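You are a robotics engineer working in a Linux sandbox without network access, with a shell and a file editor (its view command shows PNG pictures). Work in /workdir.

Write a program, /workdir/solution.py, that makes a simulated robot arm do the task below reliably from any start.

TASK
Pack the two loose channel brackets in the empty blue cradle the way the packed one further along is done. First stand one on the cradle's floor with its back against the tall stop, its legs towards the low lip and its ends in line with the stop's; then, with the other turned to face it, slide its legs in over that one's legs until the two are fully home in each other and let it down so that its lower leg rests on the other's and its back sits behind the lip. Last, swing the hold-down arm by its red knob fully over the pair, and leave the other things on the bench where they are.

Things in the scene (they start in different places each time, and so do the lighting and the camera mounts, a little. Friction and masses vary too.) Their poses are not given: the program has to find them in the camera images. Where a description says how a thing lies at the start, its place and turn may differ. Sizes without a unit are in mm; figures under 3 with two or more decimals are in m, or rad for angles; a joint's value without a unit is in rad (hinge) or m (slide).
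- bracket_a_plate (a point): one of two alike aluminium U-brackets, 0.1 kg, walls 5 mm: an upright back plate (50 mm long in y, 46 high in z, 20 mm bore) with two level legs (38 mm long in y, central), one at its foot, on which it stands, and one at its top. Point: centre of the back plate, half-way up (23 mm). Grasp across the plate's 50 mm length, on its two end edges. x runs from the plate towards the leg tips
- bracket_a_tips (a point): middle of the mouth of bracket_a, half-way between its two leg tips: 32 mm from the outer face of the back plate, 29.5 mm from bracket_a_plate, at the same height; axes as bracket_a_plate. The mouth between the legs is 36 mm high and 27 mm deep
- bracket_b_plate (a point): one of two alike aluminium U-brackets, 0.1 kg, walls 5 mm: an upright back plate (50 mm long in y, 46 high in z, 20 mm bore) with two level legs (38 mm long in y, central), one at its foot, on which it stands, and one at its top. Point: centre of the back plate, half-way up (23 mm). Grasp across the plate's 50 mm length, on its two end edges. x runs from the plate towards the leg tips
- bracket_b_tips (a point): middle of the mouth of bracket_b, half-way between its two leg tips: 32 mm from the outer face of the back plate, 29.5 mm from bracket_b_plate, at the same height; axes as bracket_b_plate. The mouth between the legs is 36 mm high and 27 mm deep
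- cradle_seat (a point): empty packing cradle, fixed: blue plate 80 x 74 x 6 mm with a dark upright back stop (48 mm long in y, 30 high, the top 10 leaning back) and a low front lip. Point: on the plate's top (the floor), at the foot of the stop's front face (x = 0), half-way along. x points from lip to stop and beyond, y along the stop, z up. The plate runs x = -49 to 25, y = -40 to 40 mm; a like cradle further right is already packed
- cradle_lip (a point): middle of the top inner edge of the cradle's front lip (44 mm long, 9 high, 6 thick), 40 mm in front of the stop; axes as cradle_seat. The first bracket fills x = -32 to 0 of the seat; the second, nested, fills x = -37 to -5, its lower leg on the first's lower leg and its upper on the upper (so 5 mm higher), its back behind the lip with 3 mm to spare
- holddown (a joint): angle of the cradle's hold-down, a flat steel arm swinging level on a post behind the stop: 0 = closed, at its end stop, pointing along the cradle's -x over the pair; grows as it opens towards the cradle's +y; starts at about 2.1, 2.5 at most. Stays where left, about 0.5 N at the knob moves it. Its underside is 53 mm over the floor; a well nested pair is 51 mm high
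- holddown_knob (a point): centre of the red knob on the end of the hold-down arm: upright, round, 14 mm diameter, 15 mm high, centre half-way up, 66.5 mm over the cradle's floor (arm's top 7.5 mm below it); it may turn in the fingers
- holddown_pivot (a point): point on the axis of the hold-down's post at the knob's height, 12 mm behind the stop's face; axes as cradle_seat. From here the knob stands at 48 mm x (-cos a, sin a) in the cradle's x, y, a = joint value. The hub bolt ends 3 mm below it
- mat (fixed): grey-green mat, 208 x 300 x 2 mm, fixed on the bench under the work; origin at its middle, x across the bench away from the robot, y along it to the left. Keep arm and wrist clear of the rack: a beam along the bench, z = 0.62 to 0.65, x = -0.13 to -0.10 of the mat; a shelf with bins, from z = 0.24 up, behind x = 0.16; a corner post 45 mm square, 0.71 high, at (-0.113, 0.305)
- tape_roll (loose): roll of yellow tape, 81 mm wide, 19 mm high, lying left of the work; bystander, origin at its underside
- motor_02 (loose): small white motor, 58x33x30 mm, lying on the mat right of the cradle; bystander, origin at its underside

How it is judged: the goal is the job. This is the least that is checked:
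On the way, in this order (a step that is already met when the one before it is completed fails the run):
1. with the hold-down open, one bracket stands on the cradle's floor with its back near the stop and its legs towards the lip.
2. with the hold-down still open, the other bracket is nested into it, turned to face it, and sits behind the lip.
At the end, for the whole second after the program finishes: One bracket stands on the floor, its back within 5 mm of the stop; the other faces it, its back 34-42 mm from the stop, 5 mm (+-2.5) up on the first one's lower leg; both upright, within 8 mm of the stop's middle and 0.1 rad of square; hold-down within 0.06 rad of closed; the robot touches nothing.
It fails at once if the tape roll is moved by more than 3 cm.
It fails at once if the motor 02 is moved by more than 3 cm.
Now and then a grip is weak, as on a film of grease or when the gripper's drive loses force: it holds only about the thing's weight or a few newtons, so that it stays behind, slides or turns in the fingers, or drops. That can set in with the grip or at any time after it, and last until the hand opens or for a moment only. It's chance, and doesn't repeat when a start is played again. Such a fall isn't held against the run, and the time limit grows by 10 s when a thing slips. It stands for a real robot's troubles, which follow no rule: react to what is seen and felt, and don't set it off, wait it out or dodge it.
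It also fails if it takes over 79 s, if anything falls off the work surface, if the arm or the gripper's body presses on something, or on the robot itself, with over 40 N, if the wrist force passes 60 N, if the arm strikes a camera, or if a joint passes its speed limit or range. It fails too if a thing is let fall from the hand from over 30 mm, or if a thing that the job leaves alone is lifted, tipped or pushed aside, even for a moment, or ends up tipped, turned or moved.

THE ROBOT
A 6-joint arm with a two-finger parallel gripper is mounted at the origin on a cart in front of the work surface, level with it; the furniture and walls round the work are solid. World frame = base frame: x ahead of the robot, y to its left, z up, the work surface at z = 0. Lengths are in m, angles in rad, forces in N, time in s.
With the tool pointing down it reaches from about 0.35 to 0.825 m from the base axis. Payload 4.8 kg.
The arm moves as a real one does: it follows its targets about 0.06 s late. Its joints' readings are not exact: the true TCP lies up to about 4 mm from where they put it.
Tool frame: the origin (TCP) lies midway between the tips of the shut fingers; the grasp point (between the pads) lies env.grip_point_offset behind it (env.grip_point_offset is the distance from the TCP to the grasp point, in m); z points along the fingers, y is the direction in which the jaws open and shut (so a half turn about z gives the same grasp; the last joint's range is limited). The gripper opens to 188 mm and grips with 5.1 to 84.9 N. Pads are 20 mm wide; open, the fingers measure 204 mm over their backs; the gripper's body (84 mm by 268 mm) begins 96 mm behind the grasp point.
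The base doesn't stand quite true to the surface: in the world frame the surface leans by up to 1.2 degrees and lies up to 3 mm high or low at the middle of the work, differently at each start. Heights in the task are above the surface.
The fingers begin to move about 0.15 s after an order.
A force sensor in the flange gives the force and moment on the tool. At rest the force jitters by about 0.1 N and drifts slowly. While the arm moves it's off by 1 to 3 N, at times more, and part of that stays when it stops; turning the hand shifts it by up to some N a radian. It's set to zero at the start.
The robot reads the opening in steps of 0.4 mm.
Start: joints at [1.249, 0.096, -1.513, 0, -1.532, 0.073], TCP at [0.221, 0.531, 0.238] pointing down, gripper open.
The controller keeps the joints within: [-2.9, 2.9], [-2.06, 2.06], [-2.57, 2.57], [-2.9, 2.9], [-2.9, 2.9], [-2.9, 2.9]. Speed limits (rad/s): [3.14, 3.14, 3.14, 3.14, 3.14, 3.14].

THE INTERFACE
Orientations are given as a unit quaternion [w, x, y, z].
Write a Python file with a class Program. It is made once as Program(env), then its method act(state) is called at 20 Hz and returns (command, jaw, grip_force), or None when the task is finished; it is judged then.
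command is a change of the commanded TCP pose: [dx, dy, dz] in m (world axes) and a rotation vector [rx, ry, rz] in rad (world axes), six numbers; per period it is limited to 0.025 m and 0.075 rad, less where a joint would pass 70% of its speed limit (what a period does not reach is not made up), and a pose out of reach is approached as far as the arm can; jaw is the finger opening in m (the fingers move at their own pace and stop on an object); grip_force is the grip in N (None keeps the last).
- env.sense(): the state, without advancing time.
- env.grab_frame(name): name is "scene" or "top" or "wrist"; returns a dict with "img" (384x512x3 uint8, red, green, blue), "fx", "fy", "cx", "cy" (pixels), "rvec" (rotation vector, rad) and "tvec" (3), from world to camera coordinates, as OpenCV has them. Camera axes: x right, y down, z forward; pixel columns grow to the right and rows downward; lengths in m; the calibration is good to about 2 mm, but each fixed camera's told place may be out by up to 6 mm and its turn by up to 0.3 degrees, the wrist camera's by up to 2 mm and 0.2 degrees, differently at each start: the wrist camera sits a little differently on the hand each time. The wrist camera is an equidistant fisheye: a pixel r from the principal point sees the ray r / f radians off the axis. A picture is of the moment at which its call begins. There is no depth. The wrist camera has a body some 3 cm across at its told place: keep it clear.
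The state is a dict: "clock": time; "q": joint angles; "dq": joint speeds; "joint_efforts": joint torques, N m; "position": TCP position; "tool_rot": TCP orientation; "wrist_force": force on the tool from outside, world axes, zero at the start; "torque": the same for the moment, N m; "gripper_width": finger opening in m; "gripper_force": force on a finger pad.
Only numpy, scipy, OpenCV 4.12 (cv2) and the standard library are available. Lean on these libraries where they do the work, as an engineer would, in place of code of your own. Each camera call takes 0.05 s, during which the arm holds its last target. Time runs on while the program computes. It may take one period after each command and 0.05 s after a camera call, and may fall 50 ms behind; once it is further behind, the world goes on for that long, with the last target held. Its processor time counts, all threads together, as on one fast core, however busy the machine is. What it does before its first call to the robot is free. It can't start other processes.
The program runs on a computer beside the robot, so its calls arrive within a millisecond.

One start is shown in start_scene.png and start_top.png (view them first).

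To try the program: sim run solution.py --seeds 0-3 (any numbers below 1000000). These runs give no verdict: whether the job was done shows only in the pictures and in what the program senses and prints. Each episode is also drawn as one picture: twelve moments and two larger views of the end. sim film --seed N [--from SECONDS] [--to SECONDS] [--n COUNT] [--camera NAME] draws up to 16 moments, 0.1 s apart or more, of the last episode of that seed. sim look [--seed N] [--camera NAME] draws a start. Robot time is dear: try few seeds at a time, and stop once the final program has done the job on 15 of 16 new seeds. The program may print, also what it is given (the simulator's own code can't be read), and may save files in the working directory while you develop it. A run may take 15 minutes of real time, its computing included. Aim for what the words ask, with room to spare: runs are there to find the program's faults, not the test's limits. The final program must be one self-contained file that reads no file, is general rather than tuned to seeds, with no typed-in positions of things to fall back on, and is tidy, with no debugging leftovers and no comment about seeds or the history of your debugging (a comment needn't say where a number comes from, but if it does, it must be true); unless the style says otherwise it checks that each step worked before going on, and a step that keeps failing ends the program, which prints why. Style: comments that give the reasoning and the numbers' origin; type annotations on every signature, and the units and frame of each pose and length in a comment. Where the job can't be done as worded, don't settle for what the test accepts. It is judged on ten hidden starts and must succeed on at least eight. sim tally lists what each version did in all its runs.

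```bash
cd /workdir; ls -la; sim --help; sim run --help; sim look --help; sim film --help; nproc; python3 -c "import cv2,scipy,numpy;print(cv2.__version__,scipy.__version__,numpy.__version__)"; python3 -V
```

View /workdir/start_scene.png

View /workdir/start_top.png

```text
total 612
drwxr-xr-x  3 agent agent   4096 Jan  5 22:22 .
drwxr-xr-x 23 root  root    4096 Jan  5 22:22 ..
drwxr-xr-x  2 agent agent   4096 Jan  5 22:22 pics
-rw-r--r--  1 agent agent 237198 Jan  1  1970 start_scene.png
-rw-r--r--  1 agent agent 375302 Jan  1  1970 start_top.png
usage: sim [-h] {run,look,film,tally} ...

positional arguments:
  {run,look,film,tally}

options:
  -h, --help            show this help message and exit
usage: sim run [-h] [--seeds SEEDS] [--film] program

positional arguments:
  program

options:
  -h, --help     show this help message and exit
  --seeds SEEDS
  --film
usage: sim look [-h] [--seed SEED] [--camera CAMERA]

options:
  -h, --help       show this help message and exit
  --seed SEED
  --camera CAMERA
usage: sim film [-h] [--seed SEED] [--from START] [--to STOP] [--n N]
                [--camera CAMERA]

options:
  -h, --help       show this help message and exit
  --seed SEED
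  --from START
  --to STOP
  --n N
  --camera CAMERA
4
4.12.0 1.16.1 2.3.5
Python 3.13.15
```

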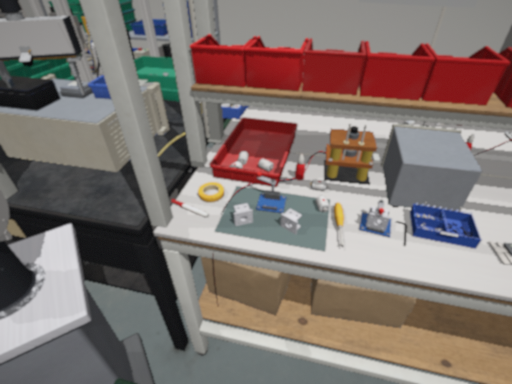

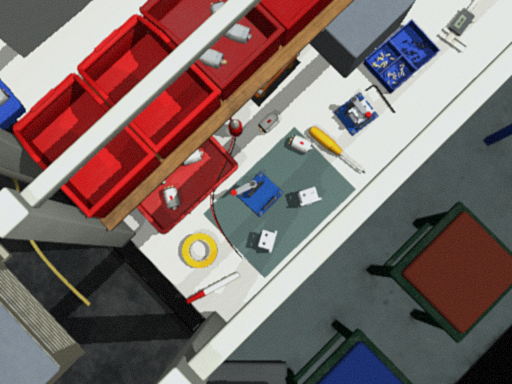

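```bash
cd /workdir; mkdir -p dev data; cat > dev/probe0.py <<'E'
import numpy as np, cv2, pickle, time
class Program:
    def __init__(s, env):
        s.env=env
        print([a for a in dir(env) if not a.startswith('_')], env.grip_point_offset)
    def act(s, st):
        print(st)
        d={'st':st}
        for n in ['scene','top','wrist']:
            f=s.env.grab_frame(n); d[n]=f
            R=cv2.Rodrigues(np.array(f['rvec']))[0]
            print(n,{k:v for k,v in f.items() if k!='img'}, -R.T@np.array(f['tvec']), R.T)
        pickle.dump(d,open('/workdir/data/p0_%d.pkl'%(time.time()*1000),'wb'))
        return None
E
sim run dev/probe0.py --seeds 0-1; ls data pics; sim look --seed 1 --camera wrist; sim look --seed 2
```

```text
seed 0: ran (1.45 s)
  peaks (forces smoothed over 0.04 s; joint_speed as a share of its limit): {'wrist_N': 0.09, 'joint_speed': 0.0}
  printed:
    ['MotionError', 'grab_frame', 'grip_point_offset', 'sense'] 0.0115
    {'clock': 0.0, 'q': array([ 1.24900184,  0.09647662, -1.51979643,  0.00458007, -1.5281432 ,
            0.07331707]), 'dq': array([ 9.91577482e-04, -1.07529433e-03, -1.10373537e-03, -7.20520655e-04,
           -9.58443262e-04, -2.63975581e-05]), 'joint_efforts': array([-3.63378775e-02, -3.48230059e+01,  1.94343851e+01, -1.25186297e+00,
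           -3.25387790e-02,  1.46167470e-02]), 'position': array([0.21914181, 0.53022181, 0.23458865]), 'tool_rot': array([-0.00093884,  0.83219209,  0.55448093, -0.00251909]), 'wrist_force': array([0., 0., 0.]), 'torque': array([-4.53478238e-05, -6.38058368e-04,  3.85968142e-04]), 'gripper_force': 0.0, 'gripper_width': 0.18798399999999998}
    scene {'fx': 301.6306371818732, 'fy': 301.6306371818732, 'cx': 258.0829441897481, 'cy': 187.2816651551347, 'rvec': array([ 2.12727014, -0.64038738,  0.27836498]), 'tvec': array([-0.5778409 ,  0.24348932,  0.66668573])} [ 0.29298818 -0.65095509  0.57277607] [[ 0.84247398 -0.34252337  0.4158309 ]
     [-0.53771258 -0.4870396   0.68822788]
     [-0.03320802 -0.80341158 -0.59449731]]
    top {'fx': 594.2412607115876, 'fy': 594.2412607115876, 'cx': 256.54537785345036, 'cy': 193.6929179287381, 'rvec': array([ 2.17723317, -2.17226268,  0.07932175]), 'tvec': array([-0.0468838 ,  0.67097961,  1.33663483])} [ 0.55879119 -0.05845102  1.38684544] [[ 0.00267378 -0.99660223  0.08232162]
     [-0.99995209 -0.00188945  0.00960416]
     [-0.00941598 -0.08234335 -0.99655954]]
    wrist {'fx': 299.82469357660074, 'fy': 299.82469357660074, 'cx': 257.3820928144402, 'cy': 197.6498442031636, 'rvec': array([-2.87076258,  0.57506286,  0.06822415]), 'tvec': array([0.0117594 , 0.53320633, 0.56578152])} [0.23850651 0.59716098 0.43711488] [[ 0.92268236 -0.37569435 -0.08666612]
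     [-0.38554374 -0.90115571 -0.19817771]
     [-0.00364543  0.21626865 -0.97632709]]
seed 1: ran (1.45 s)
  peaks (forces smoothed over 0.04 s; joint_speed as a share of its limit): {'wrist_N': 2.17, 'joint_speed': 0.01}
  printed:
    ['MotionError', 'grab_frame', 'grip_point_offset', 'sense'] 0.0115
    {'clock': 0.0, 'q': array([ 1.25257347,  0.10090267, -1.51937362,  0.00433486, -1.52842407,
            0.07340403]), 'dq': array([ 0.00152969, -0.0063632 ,  0.00770836,  0.0002378 ,  0.00085657,
            0.00114416]), 'joint_efforts': array([ -0.35077391, -22.1594899 ,  19.44941461,  -1.20636531,
            -0.23665786,   0.03388804]), 'position': array([0.2173381 , 0.53098954, 0.23229442]), 'tool_rot': array([ 4.80830258e-04,  8.31219780e-01,  5.55928377e-01, -4.13357237e-03]), 'wrist_force': array([0., 0., 0.]), 'torque': array([0.00739546, 0.00493002, 0.00278669]), 'gripper_force': 0.0, 'gripper_width': 0.18798399999999998}
    scene {'fx': 301.6306371818732, 'fy': 301.6306371818732, 'cx': 258.0829441897481, 'cy': 187.2816651551347, 'rvec': array([ 2.14548008, -0.63980208,  0.29506676]), 'tvec': array([-0.59689756,  0.25839631,  0.64214003])} [ 0.31860386 -0.62552127  0.58533229] [[ 0.84088573 -0.33899558  0.42189239]
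     [-0.54097425 -0.50332994  0.67379955]
     [-0.016064   -0.79482134 -0.60663085]]
    top {'fx': 594.2412607115876, 'fy': 594.2412607115876, 'cx': 256.54537785345036, 'cy': 193.6929179287381, 'rvec': array([ 2.18285618, -2.22482283,  0.05395796]), 'tvec': array([-0.05057419,  0.63891033,  1.35505489])} [ 0.58094366 -0.05219236  1.38083972] [[-0.01918441 -0.99895149  0.04156772]
     [-0.9997921   0.01888015 -0.00770009]
     [ 0.00690721 -0.0417068  -0.99910602]]
    wrist {'fx': 299.82469357660074, 'fy': 299.82469357660074, 'cx': 257.3820928144402, 'cy': 197.6498442031636, 'rvec': array([-2.86659106,  0.56914374,  0.06832549]), 'tvec': array([0.01161986, 0.53180241, 0.56567731])} [0.23668323 0.59880928 0.43399095] [[ 0.92401172 -0.37223006 -0.08744785]
     [-0.38235126 -0.90136934 -0.20332444]
     [-0.00313934  0.22130997 -0.97519846]]
2 run
data:
p0_1799187800760.pkl
p0_1799187800796.pkl

pics:
picture: /workdir/pics/look_1.png
picture: /workdir/pics/look_2.png
```

View /workdir/pics/look_1.png

View /workdir/pics/look_2.png

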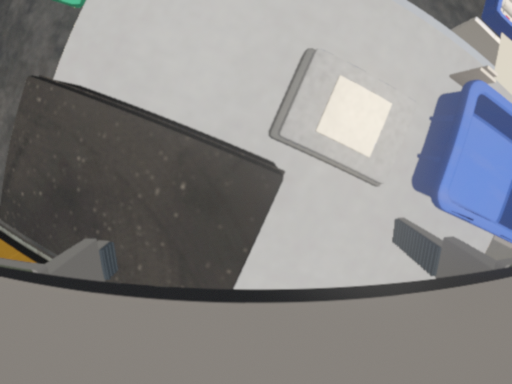

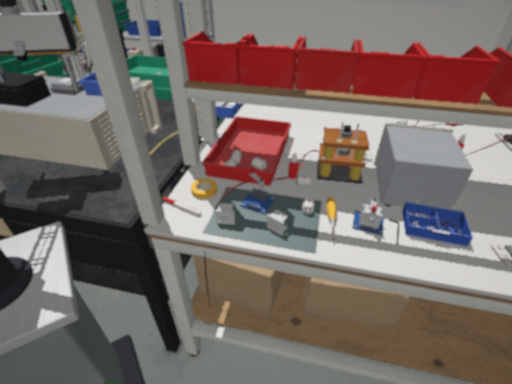

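```bash
cd /workdir; cat > dev/ortho.py <<'E'
import numpy as np, cv2, pickle, glob
out=[]
for fn in sorted(glob.glob('data/p0_*'))[:2]:
    d=pickle.load(open(fn,'rb')); f=d['top']
    xs=np.arange(0.2,1.0,0.001); ys=np.arange(0.4,-0.45,-0.001)
    X,Y=np.meshgrid(xs,ys); P=np.stack([X,Y,0*X],-1)
    R=cv2.Rodrigues(f['rvec'])[0]; C=P@R.T+f['tvec']
    u=C[...,0]/C[...,2]*f['fx']+f['cx']; v=C[...,1]/C[...,2]*f['fy']+f['cy']
    im=cv2.remap(f['img'][...,::-1].copy(),u.astype('f4'),v.astype('f4'),cv2.INTER_CUBIC)
    for x in np.arange(.2,1,.1):
        cv2.putText(im,'%.1f'%x,(int((x-.2)*1000),12),0,.4,(0,255,255))
        for y in np.arange(-.4,.4,.1):
            cv2.circle(im,(round((x-.2)*1000),round((.4-y)*1000)),2,(255,0,255),-1)
            cv2.putText(im,'%.1f'%y,(0,int((.4-y)*1000)),0,.4,(0,255,255))
    out.append(im)
cv2.imwrite('pics/o.png',np.hstack(out))
E
python3 dev/ortho.py; for s in 2 3 4 5 6 7 8 9 10; do sim look --seed $s --camera top >/dev/null; done; python3 -c "
import cv2,numpy as np
I=[cv2.resize(cv2.imread('pics/look_%d.png'%s)[60:330,130:420],None,fx=2,fy=2,interpolation=cv2.INTER_CUBIC) for s in range(2,11)]
cv2.imwrite('pics/m.png',np.vstack([np.hstack(I[i:i+3]) for i in (0,3,6)]))"
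```

View /workdir/pics/o.png

View /workdir/pics/m.png

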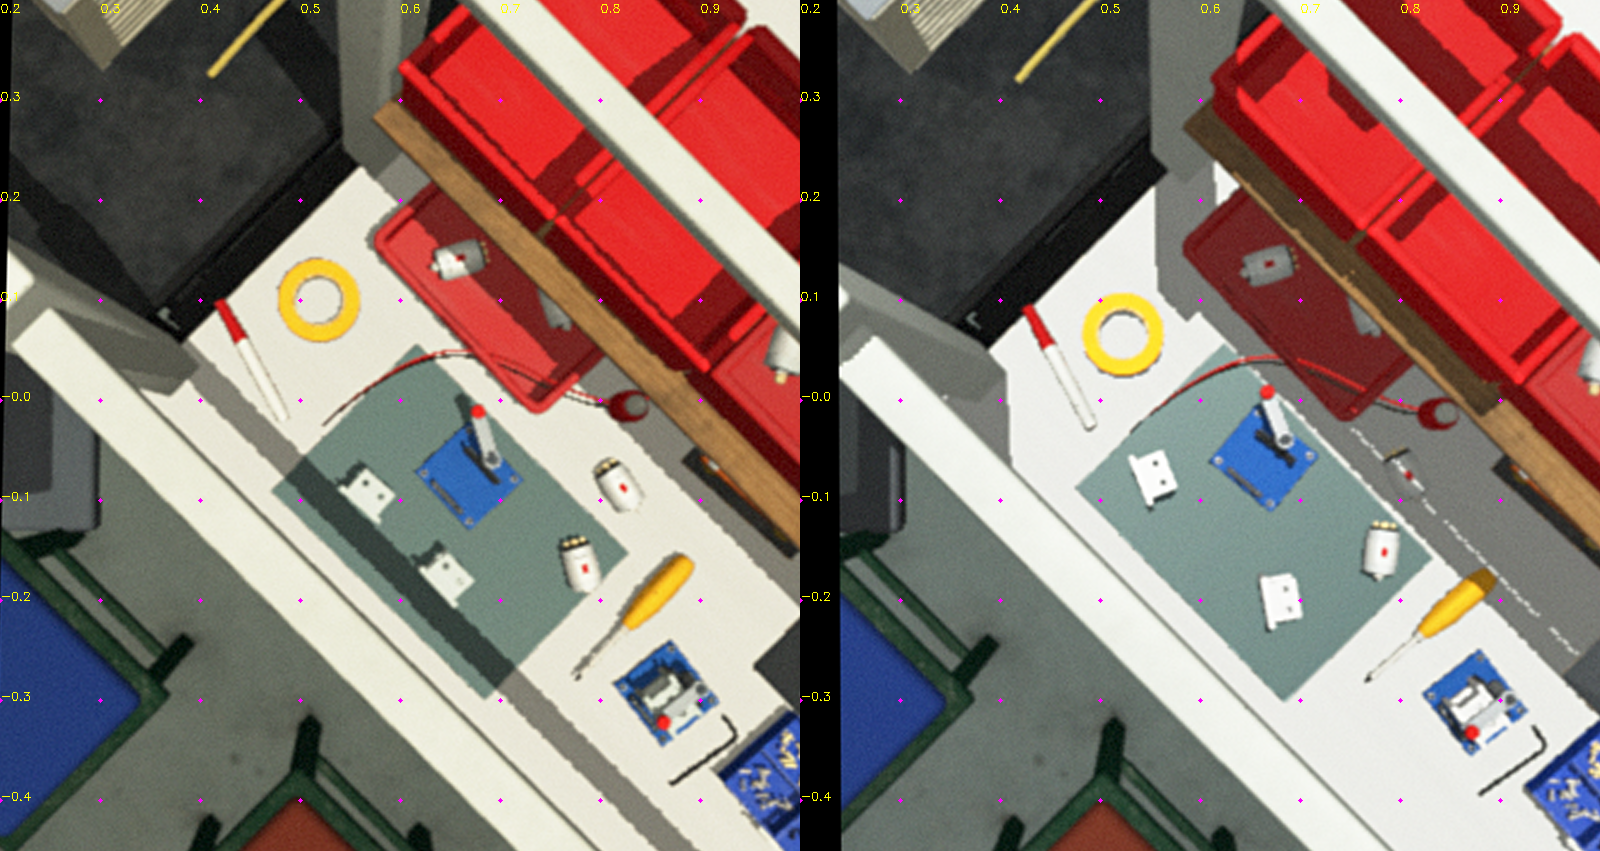

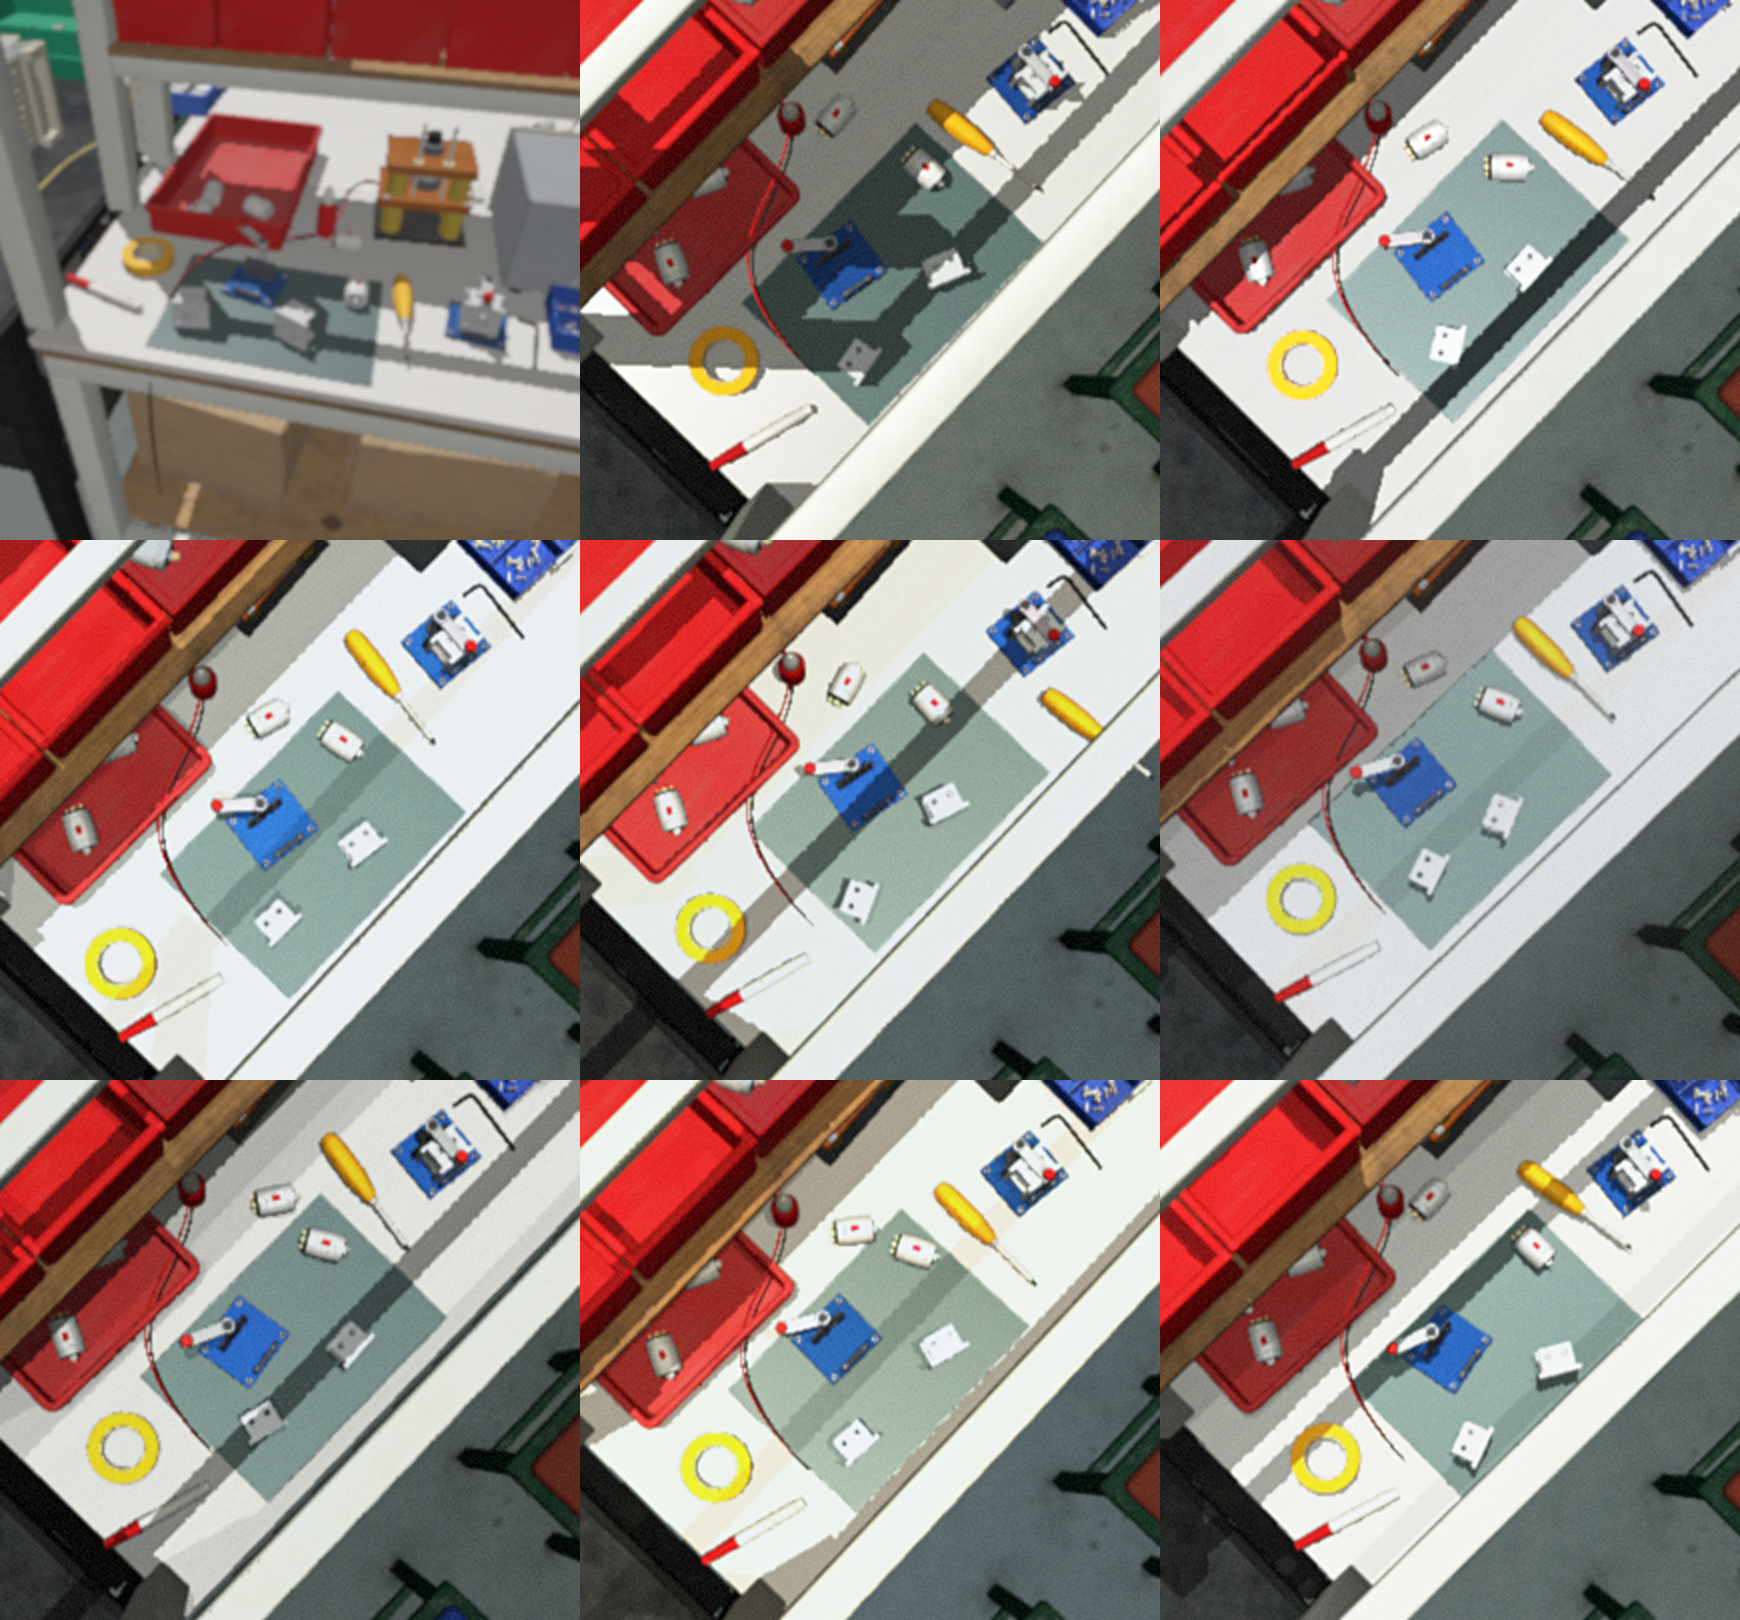

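```bash
cd /workdir; cat > dev/probe1.py <<'E'
import numpy as np, cv2, pickle, time
from scipy.spatial.transform import Rotation as Ro
def rot(q): return Ro.from_quat(q,scalar_first=True)
class Program:
    def __init__(s, env):
        s.env=env; s.g=s.run(); s.log=[]; s.fr=[]
    def act(s, st):
        s.st=st; s.log.append(st)
        return next(s.g,None)
    def mv(s,p,R,T,jaw=.06):
        n=int(T*20); p0=s.p.copy(); R0=s.R; rv=(R*R0.inv()).as_rotvec(); last=0
        for i in range(1,n+1):
            u=i/n; u=u*u*(3-2*u)
            yield np.r_[(np.array(p)-p0),rv]*(u-last),jaw,20
            last=u
        s.p=np.array(p,float); s.R=R
        for i in range(5): yield np.zeros(6),jaw,20
        print(s.st['clock'],s.p,s.st['position'].round(4),s.st['q'].round(3),s.st['wrist_force'].round(2),s.st['gripper_width'])
        s.fr.append((s.st,{n:s.env.grab_frame(n) for n in ['wrist','scene','top']}))
    def run(s):
        s.p=s.st['position'].copy(); s.R=R0=rot(s.st['tool_rot'])
        Z=lambda a:Ro.from_rotvec([0,0,a])
        yield from s.mv([.18,.43,.35],R0,1.5,0)
        yield from s.mv([.18,.43,.35],Ro.from_rotvec([.3,.3,.5])*R0,1.5)
        yield from s.mv([.1,.45,.4],Ro.from_rotvec([-.2,-.3,-.7])*R0,2)
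        yield from s.mv([.14,.33,.3],R0,1.5)
        yield from s.mv([.115,.277,.3],R0,1)
        yield from s.mv([.096,.23,.3],R0,1)
        yield from s.mv([.08,.19,.3],R0,1)
        yield from s.mv([.16,.14,.3],Z(-.45)*R0,1)
        pickle.dump((s.log,s.fr),open('/workdir/data/p1.pkl','wb'))
E
sim run dev/probe1.py --seeds 0 --film; ls pics; sim film --seed 0 --camera foo
```

```text
seed 0: stopped at 1.02 s: the arm or the gripper's body pressed on something with over 40 N (arm wrist1 on rack_c10) (1.02 s)
  peaks (forces smoothed over 0.04 s; joint_speed as a share of its limit): {'wrist_N': 7.61, 'joint_speed': 0.08}
seed 0 drawn, picture: /workdir/pics/film_3_0.png
1 run
film_3_0.png
look_1.png
look_10.png
look_11.png
look_2.png
look_3.png
look_4.png
look_5.png
look_6.png
look_7.png
look_8.png
look_9.png
m.png
o.png
refused: cameras: scene, top, wrist
```

View /workdir/pics/film_3_0.png

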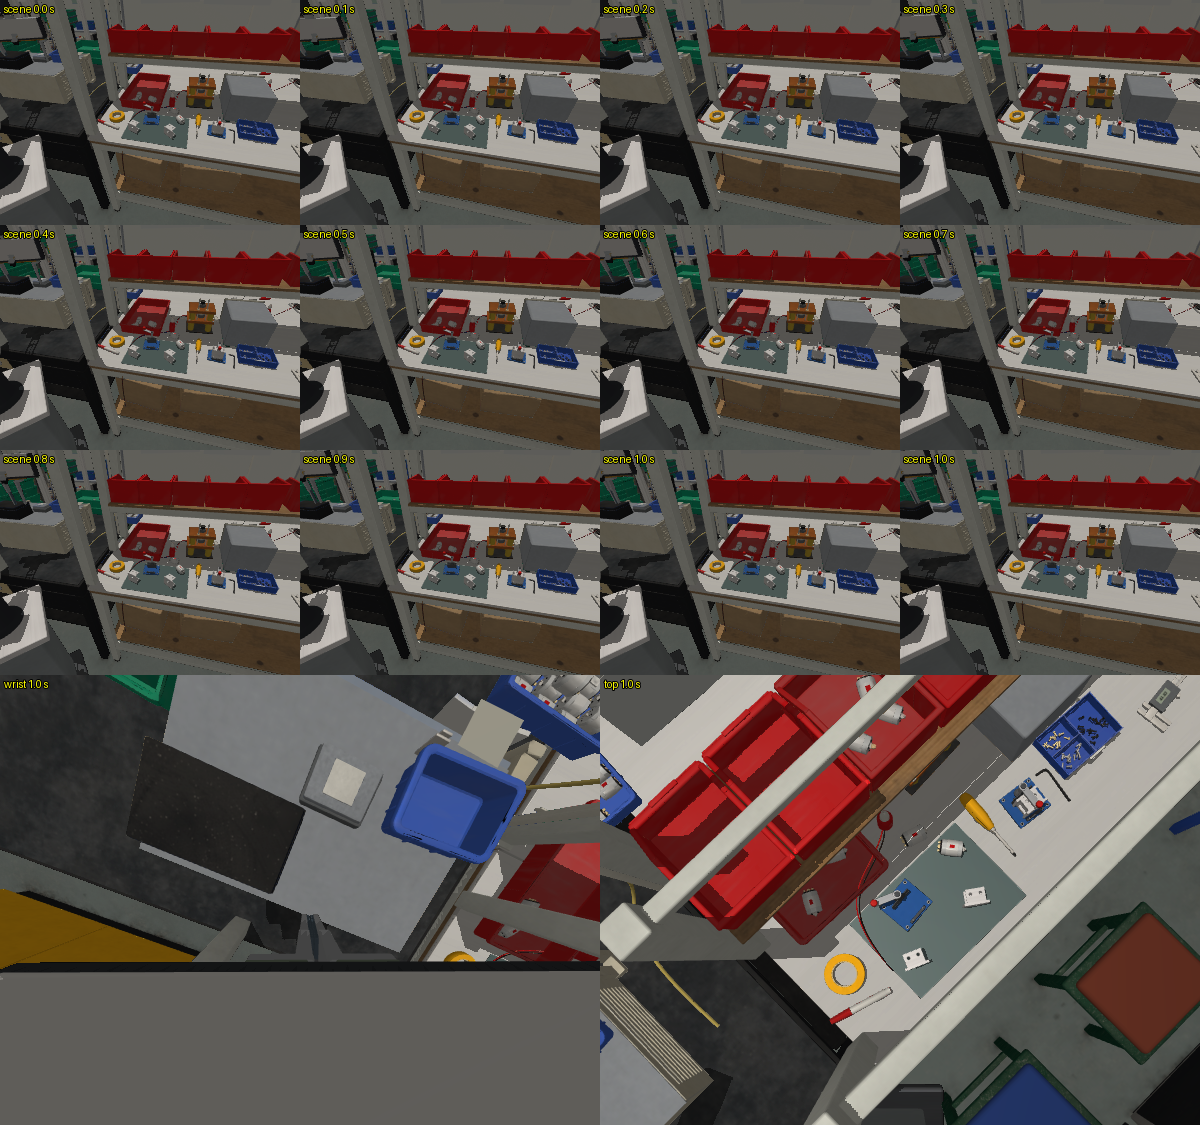

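```bash
cd /workdir; python3 - <<'E'
s=open('dev/probe1.py').read()
a=s.index("        yield from s.mv([.18,.43,.35],R0,1.5,0)")
s=s[:a]+"""        yield from s.mv([.18,.43,.235],R0,1.5,0)
        yield from s.mv([.18,.43,.235],Ro.from_rotvec([.3,.3,.5])*R0,1.5)
        yield from s.mv([.1,.42,.235],Ro.from_rotvec([-.1,-.3,-.5])*R0,2)
        yield from s.mv([.14,.33,.235],R0,1.5)
        yield from s.mv([.115,.277,.235],R0,1)
        yield from s.mv([.096,.23,.235],R0,1)
        yield from s.mv([.19,.16,.235],Z(-.45)*R0,1)
        yield from s.mv([.17,.14,.235],Z(-.45)*R0,1)
        yield from s.mv([.17,.14,.18],Z(-.45)*R0,1)
"""
s=s.replace("    def run(s):","        pickle.dump((s.log,s.fr),open('/workdir/data/p1.pkl','wb'))\n    def run(s):")
open('dev/probe1.py','w').write(s)
E
sim run dev/probe1.py --seeds 0 --film
```

```text
seed 0: stopped at 4.90 s: the arm or the gripper's body pressed on something with over 40 N (arm wrist1 on rack_c4) (4.9 s)
  peaks (forces smoothed over 0.04 s; joint_speed as a share of its limit): {'wrist_N': 10.76, 'joint_speed': 0.57}
  printed:
    1.75 [0.18  0.43  0.235] [0.182  0.4305 0.2389] [ 1.261 -0.185 -1.785  0.    -1.542  0.085] [ 0.51  0.62 -0.71] 0.000379
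    3.65 [0.18  0.43  0.235] [0.1826 0.4296 0.2385] [ 0.928 -0.169 -1.791  0.415 -1.569 -0.768] [-3.74 -0.05  1.3 ] 0.059882
seed 0 drawn, picture: /workdir/pics/film_4_0.png
1 run
```

View /workdir/pics/film_4_0.png

```bash
cd /workdir; cat > dev/fk.py <<'E'
import numpy as np,pickle,itertools
from scipy.spatial.transform import Rotation as Ro
from scipy.optimize import least_squares
log,fr=pickle.load(open('data/p1.pkl','rb'))
Q=np.array([s['q'] for s in log]);P=np.array([s['position'] for s in log]);R=Ro.from_quat([s['tool_rot'] for s in log],scalar_first=True)
ax=np.eye(3)[[2,1,1,2,1,2]]
best=[]
for sg in itertools.product([1,-1],repeat=6):
    r=Ro.identity(len(Q))
    for i in range(6): r=r*Ro.from_rotvec(Q[:,i:i+1]*ax[i]*sg[i])
    d=r.inv()*R; best.append(((d*d[0].inv()).magnitude().max(),sg,d[0].as_rotvec()))
best.sort(key=lambda x:x[0]);print(best[:2])
sg=best[0][1]
r=Ro.identity(len(Q));M=[]
for i in range(6): r=r*Ro.from_rotvec(Q[:,i:i+1]*ax[i]*sg[i]);M.append(r.as_matrix())
terms=[(0,2),(0,0),(0,1),(1,2),(1,0),(2,2),(2,0),(3,1),(3,0),(4,2),(4,0)]
A=np.stack([M[i][:,:,j].ravel() for i,j in terms],1)
x,res,_,sv=np.linalg.lstsq(A,P.ravel(),rcond=None);print(dict(zip(terms,x.round(4))),res,sv)
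for st,f in fr:
    w=f['wrist'];Rc=Ro.from_rotvec(w['rvec']).inv();pc=-Rc.apply(w['tvec']);Rt=Ro.from_quat(st['tool_rot'],scalar_first=True)
    print(Rt.inv().apply(pc-st['position']),(Rt.inv()*Rc).as_matrix().round(4))
import cv2
cv2.imwrite('pics/m.png',np.vstack([np.hstack([f[n]['img'][...,::-1] for n in f]) for _,f in fr]))
E
python3 dev/fk.py
```

View /workdir/pics/m.png

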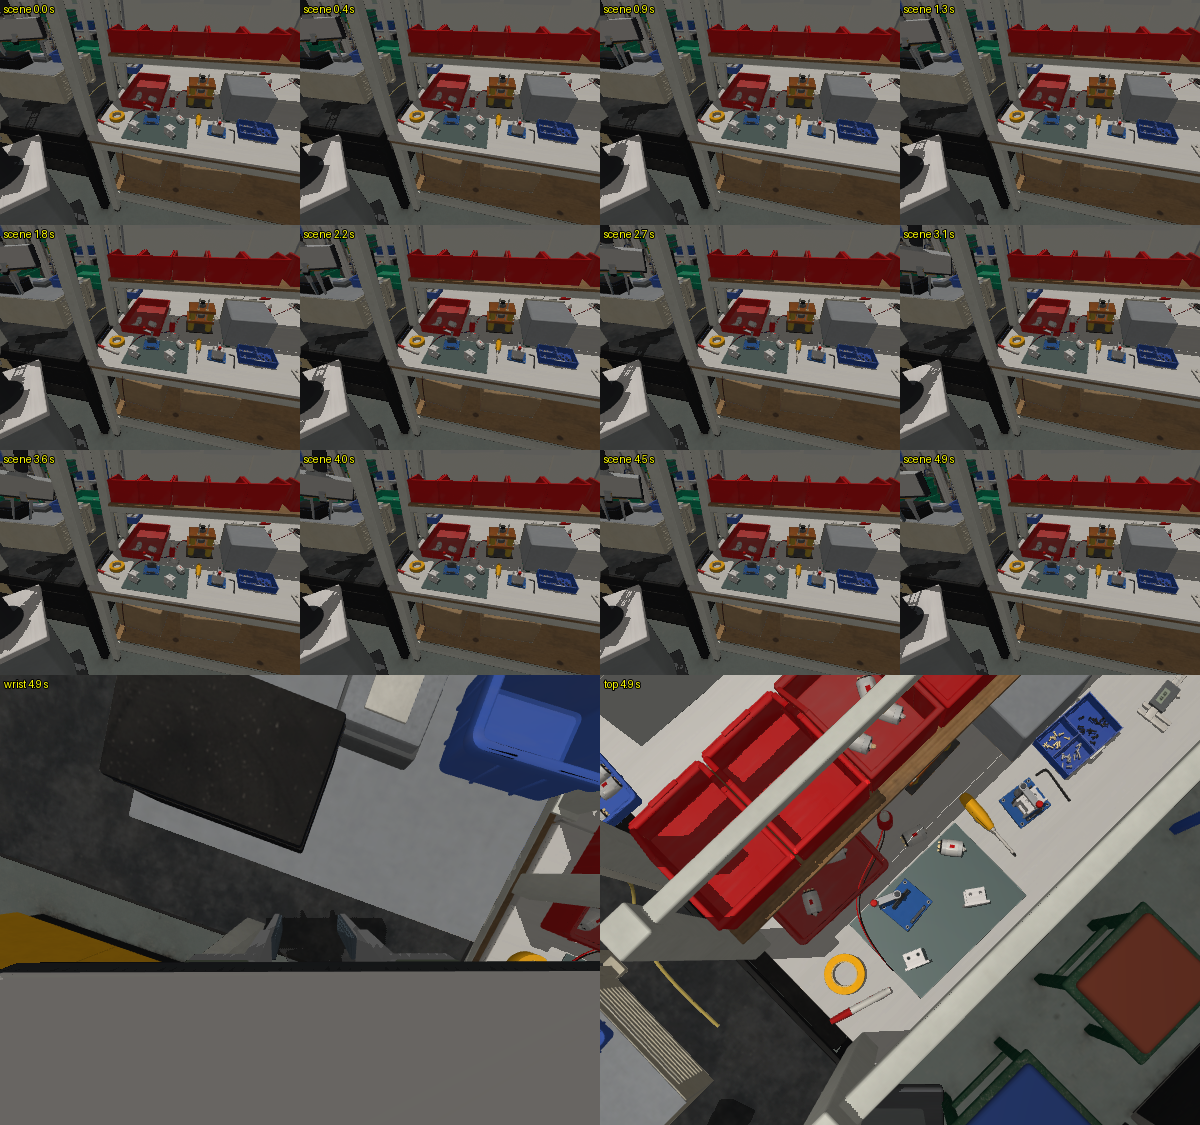

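```text
[(np.float64(9.546479838137573e-16), (1, 1, -1, 1, -1, 1), array([-6.81224316e-18, -4.49608049e-17, -3.14159265e+00])), (np.float64(0.08262010705974028), (1, 1, -1, 1, 1, -1), array([-3.1325094 , -0.        , -0.13333325]))]
{(0, 2): np.float64(0.2439), (0, 0): np.float64(0.0), (0, 1): np.float64(0.0108), (1, 2): np.float64(0.3863), (1, 0): np.float64(0.0), (2, 2): np.float64(0.5367), (2, 0): np.float64(0.0), (3, 1): np.float64(-0.0527), (3, 0): np.float64(0.0), (4, 2): np.float64(0.3692), (4, 0): np.float64(-0.0)} [2.50282274e-30] [1.87549311e+01 1.68353935e+01 1.19051781e+01 1.48020044e+00
 1.04534457e+00 6.77169543e-01 5.73208856e-01 9.72440123e-02
 9.01869994e-02 1.37708619e-02 1.32234971e-02]
[ 0.06860705 -0.00878659 -0.20268107] [[-5.000e-04 -9.770e-01 -2.132e-01]
 [ 1.000e+00 -6.000e-04  6.000e-04]
 [-7.000e-04 -2.132e-01  9.770e-01]]
[ 0.06860157 -0.00878396 -0.20267823] [[-5.000e-04 -9.770e-01 -2.132e-01]
 [ 1.000e+00 -6.000e-04  6.000e-04]
 [-7.000e-04 -2.132e-01  9.770e-01]]
```

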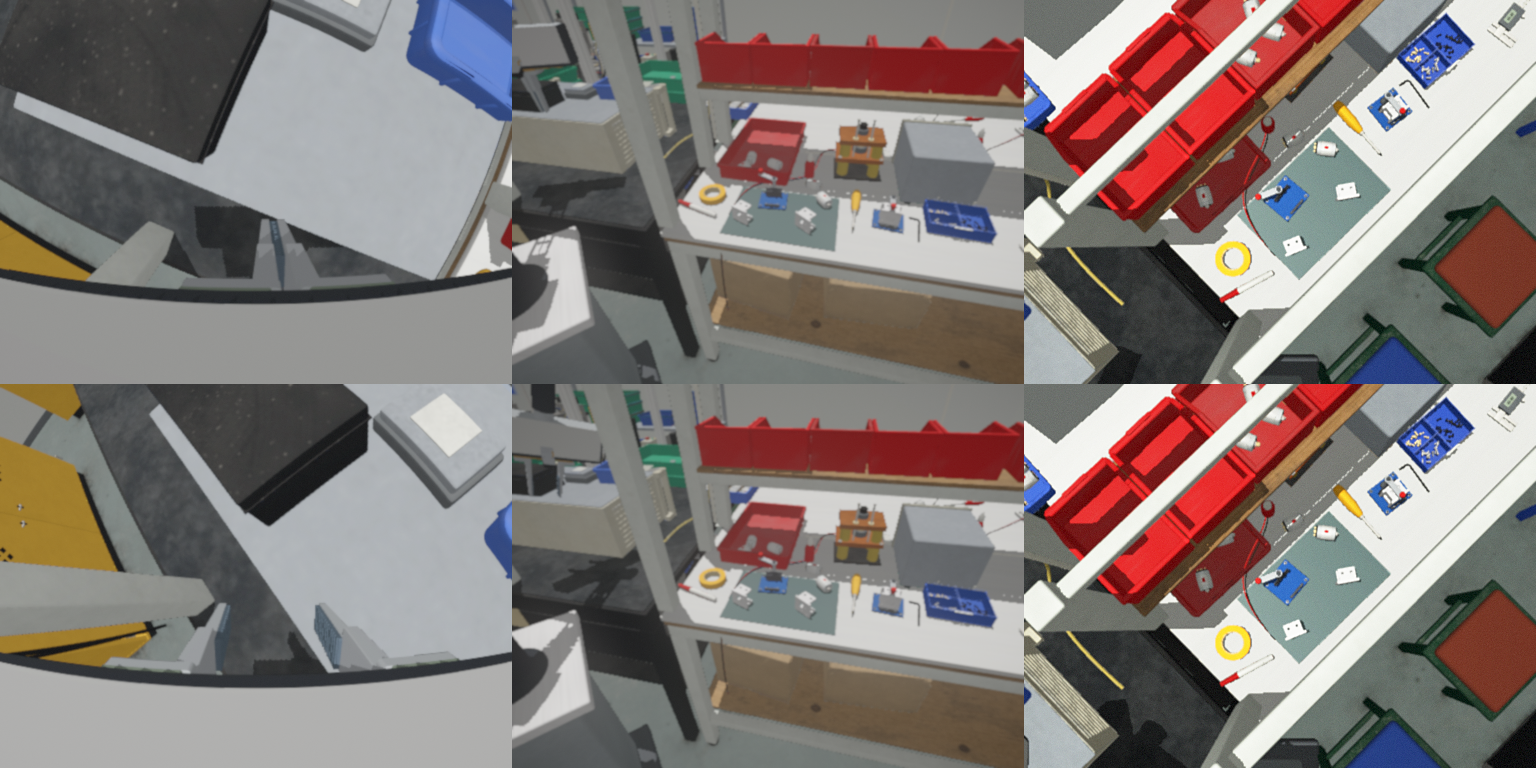

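```bash
cd /workdir; cat > dev/u.py <<'E'
import numpy as np,pickle,cv2
from scipy.spatial.transform import Rotation as Ro
def proj(f,P,fish=False):
    C=Ro.from_rotvec(f['rvec']).apply(np.reshape(P,(-1,3)))+f['tvec']
    if fish:
        r=np.hypot(C[:,0],C[:,1]);k=np.arctan2(r,C[:,2])/r
    else:k=1/C[:,2]
    return np.c_[C[:,0]*k*f['fx']+f['cx'],C[:,1]*k*f['fy']+f['cy']]
def ray(f,uv,fish=False):
    x=(uv[0]-f['cx'])/f['fx'];y=(uv[1]-f['cy'])/f['fy']
    if fish:
        r=np.hypot(x,y);d=np.array([x/r*np.sin(r),y/r*np.sin(r),np.cos(r)])
    else:d=np.array([x,y,1])
    R=Ro.from_rotvec(f['rvec']).inv();return -R.apply(f['tvec']),R.apply(d)
def hit(f,uv,z,fish=False):
    o,d=ray(f,uv,fish);return o+d*(z-o[2])/d[2]
def box(lo,hi):
    import itertools
    E=[];b=np.array([lo,hi])
    for a in range(3):
        for i,j in itertools.product((0,1),repeat=2):
            p=np.zeros((2,3));p[:,a]=b[:,a];p[:,(a+1)%3]=b[i,(a+1)%3];p[:,(a+2)%3]=b[j,(a+2)%3];E.append(np.linspace(p[0],p[1],20))
    return E
E
cat > dev/rack.py <<'E'
from u import *
log,fr=pickle.load(open('data/p1.pkl','rb'))
out=[]
for k,n in [(0,'scene'),(0,'top'),(0,'wrist'),(1,'wrist')]:
    f=fr[k][1][n];im=cv2.resize(f['img'][...,::-1],None,fx=2,fy=2,interpolation=cv2.INTER_CUBIC)
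    for e in box([-.104,-.15,0],[.104,.15,.002])+box([-.1355,.2825,0],[-.0905,.3275,.71])+box([-.13,-.6,.62],[-.1,.3,.65]):
        P=Ro.from_euler('z',45,degrees=True).apply(e)+[.653,-.122,0]
        cv2.polylines(im,[(proj(f,P,n=='wrist')*2+.5).round().astype('i4')],False,(255,0,255))
    out.append(im)
cv2.imwrite('pics/m.png',np.vstack([np.hstack(out[:2]),np.hstack(out[2:])]))
print(hit(fr[0][1]['wrist'],(162,228),0,1),hit(fr[1][1]['wrist'],(208,597-384),0,1))
E
python3 dev/rack.py
```

View /workdir/pics/m.png

```text
[0.00320683 0.42112384 0.        ] [0.00518984 0.41277267 0.        ]
```

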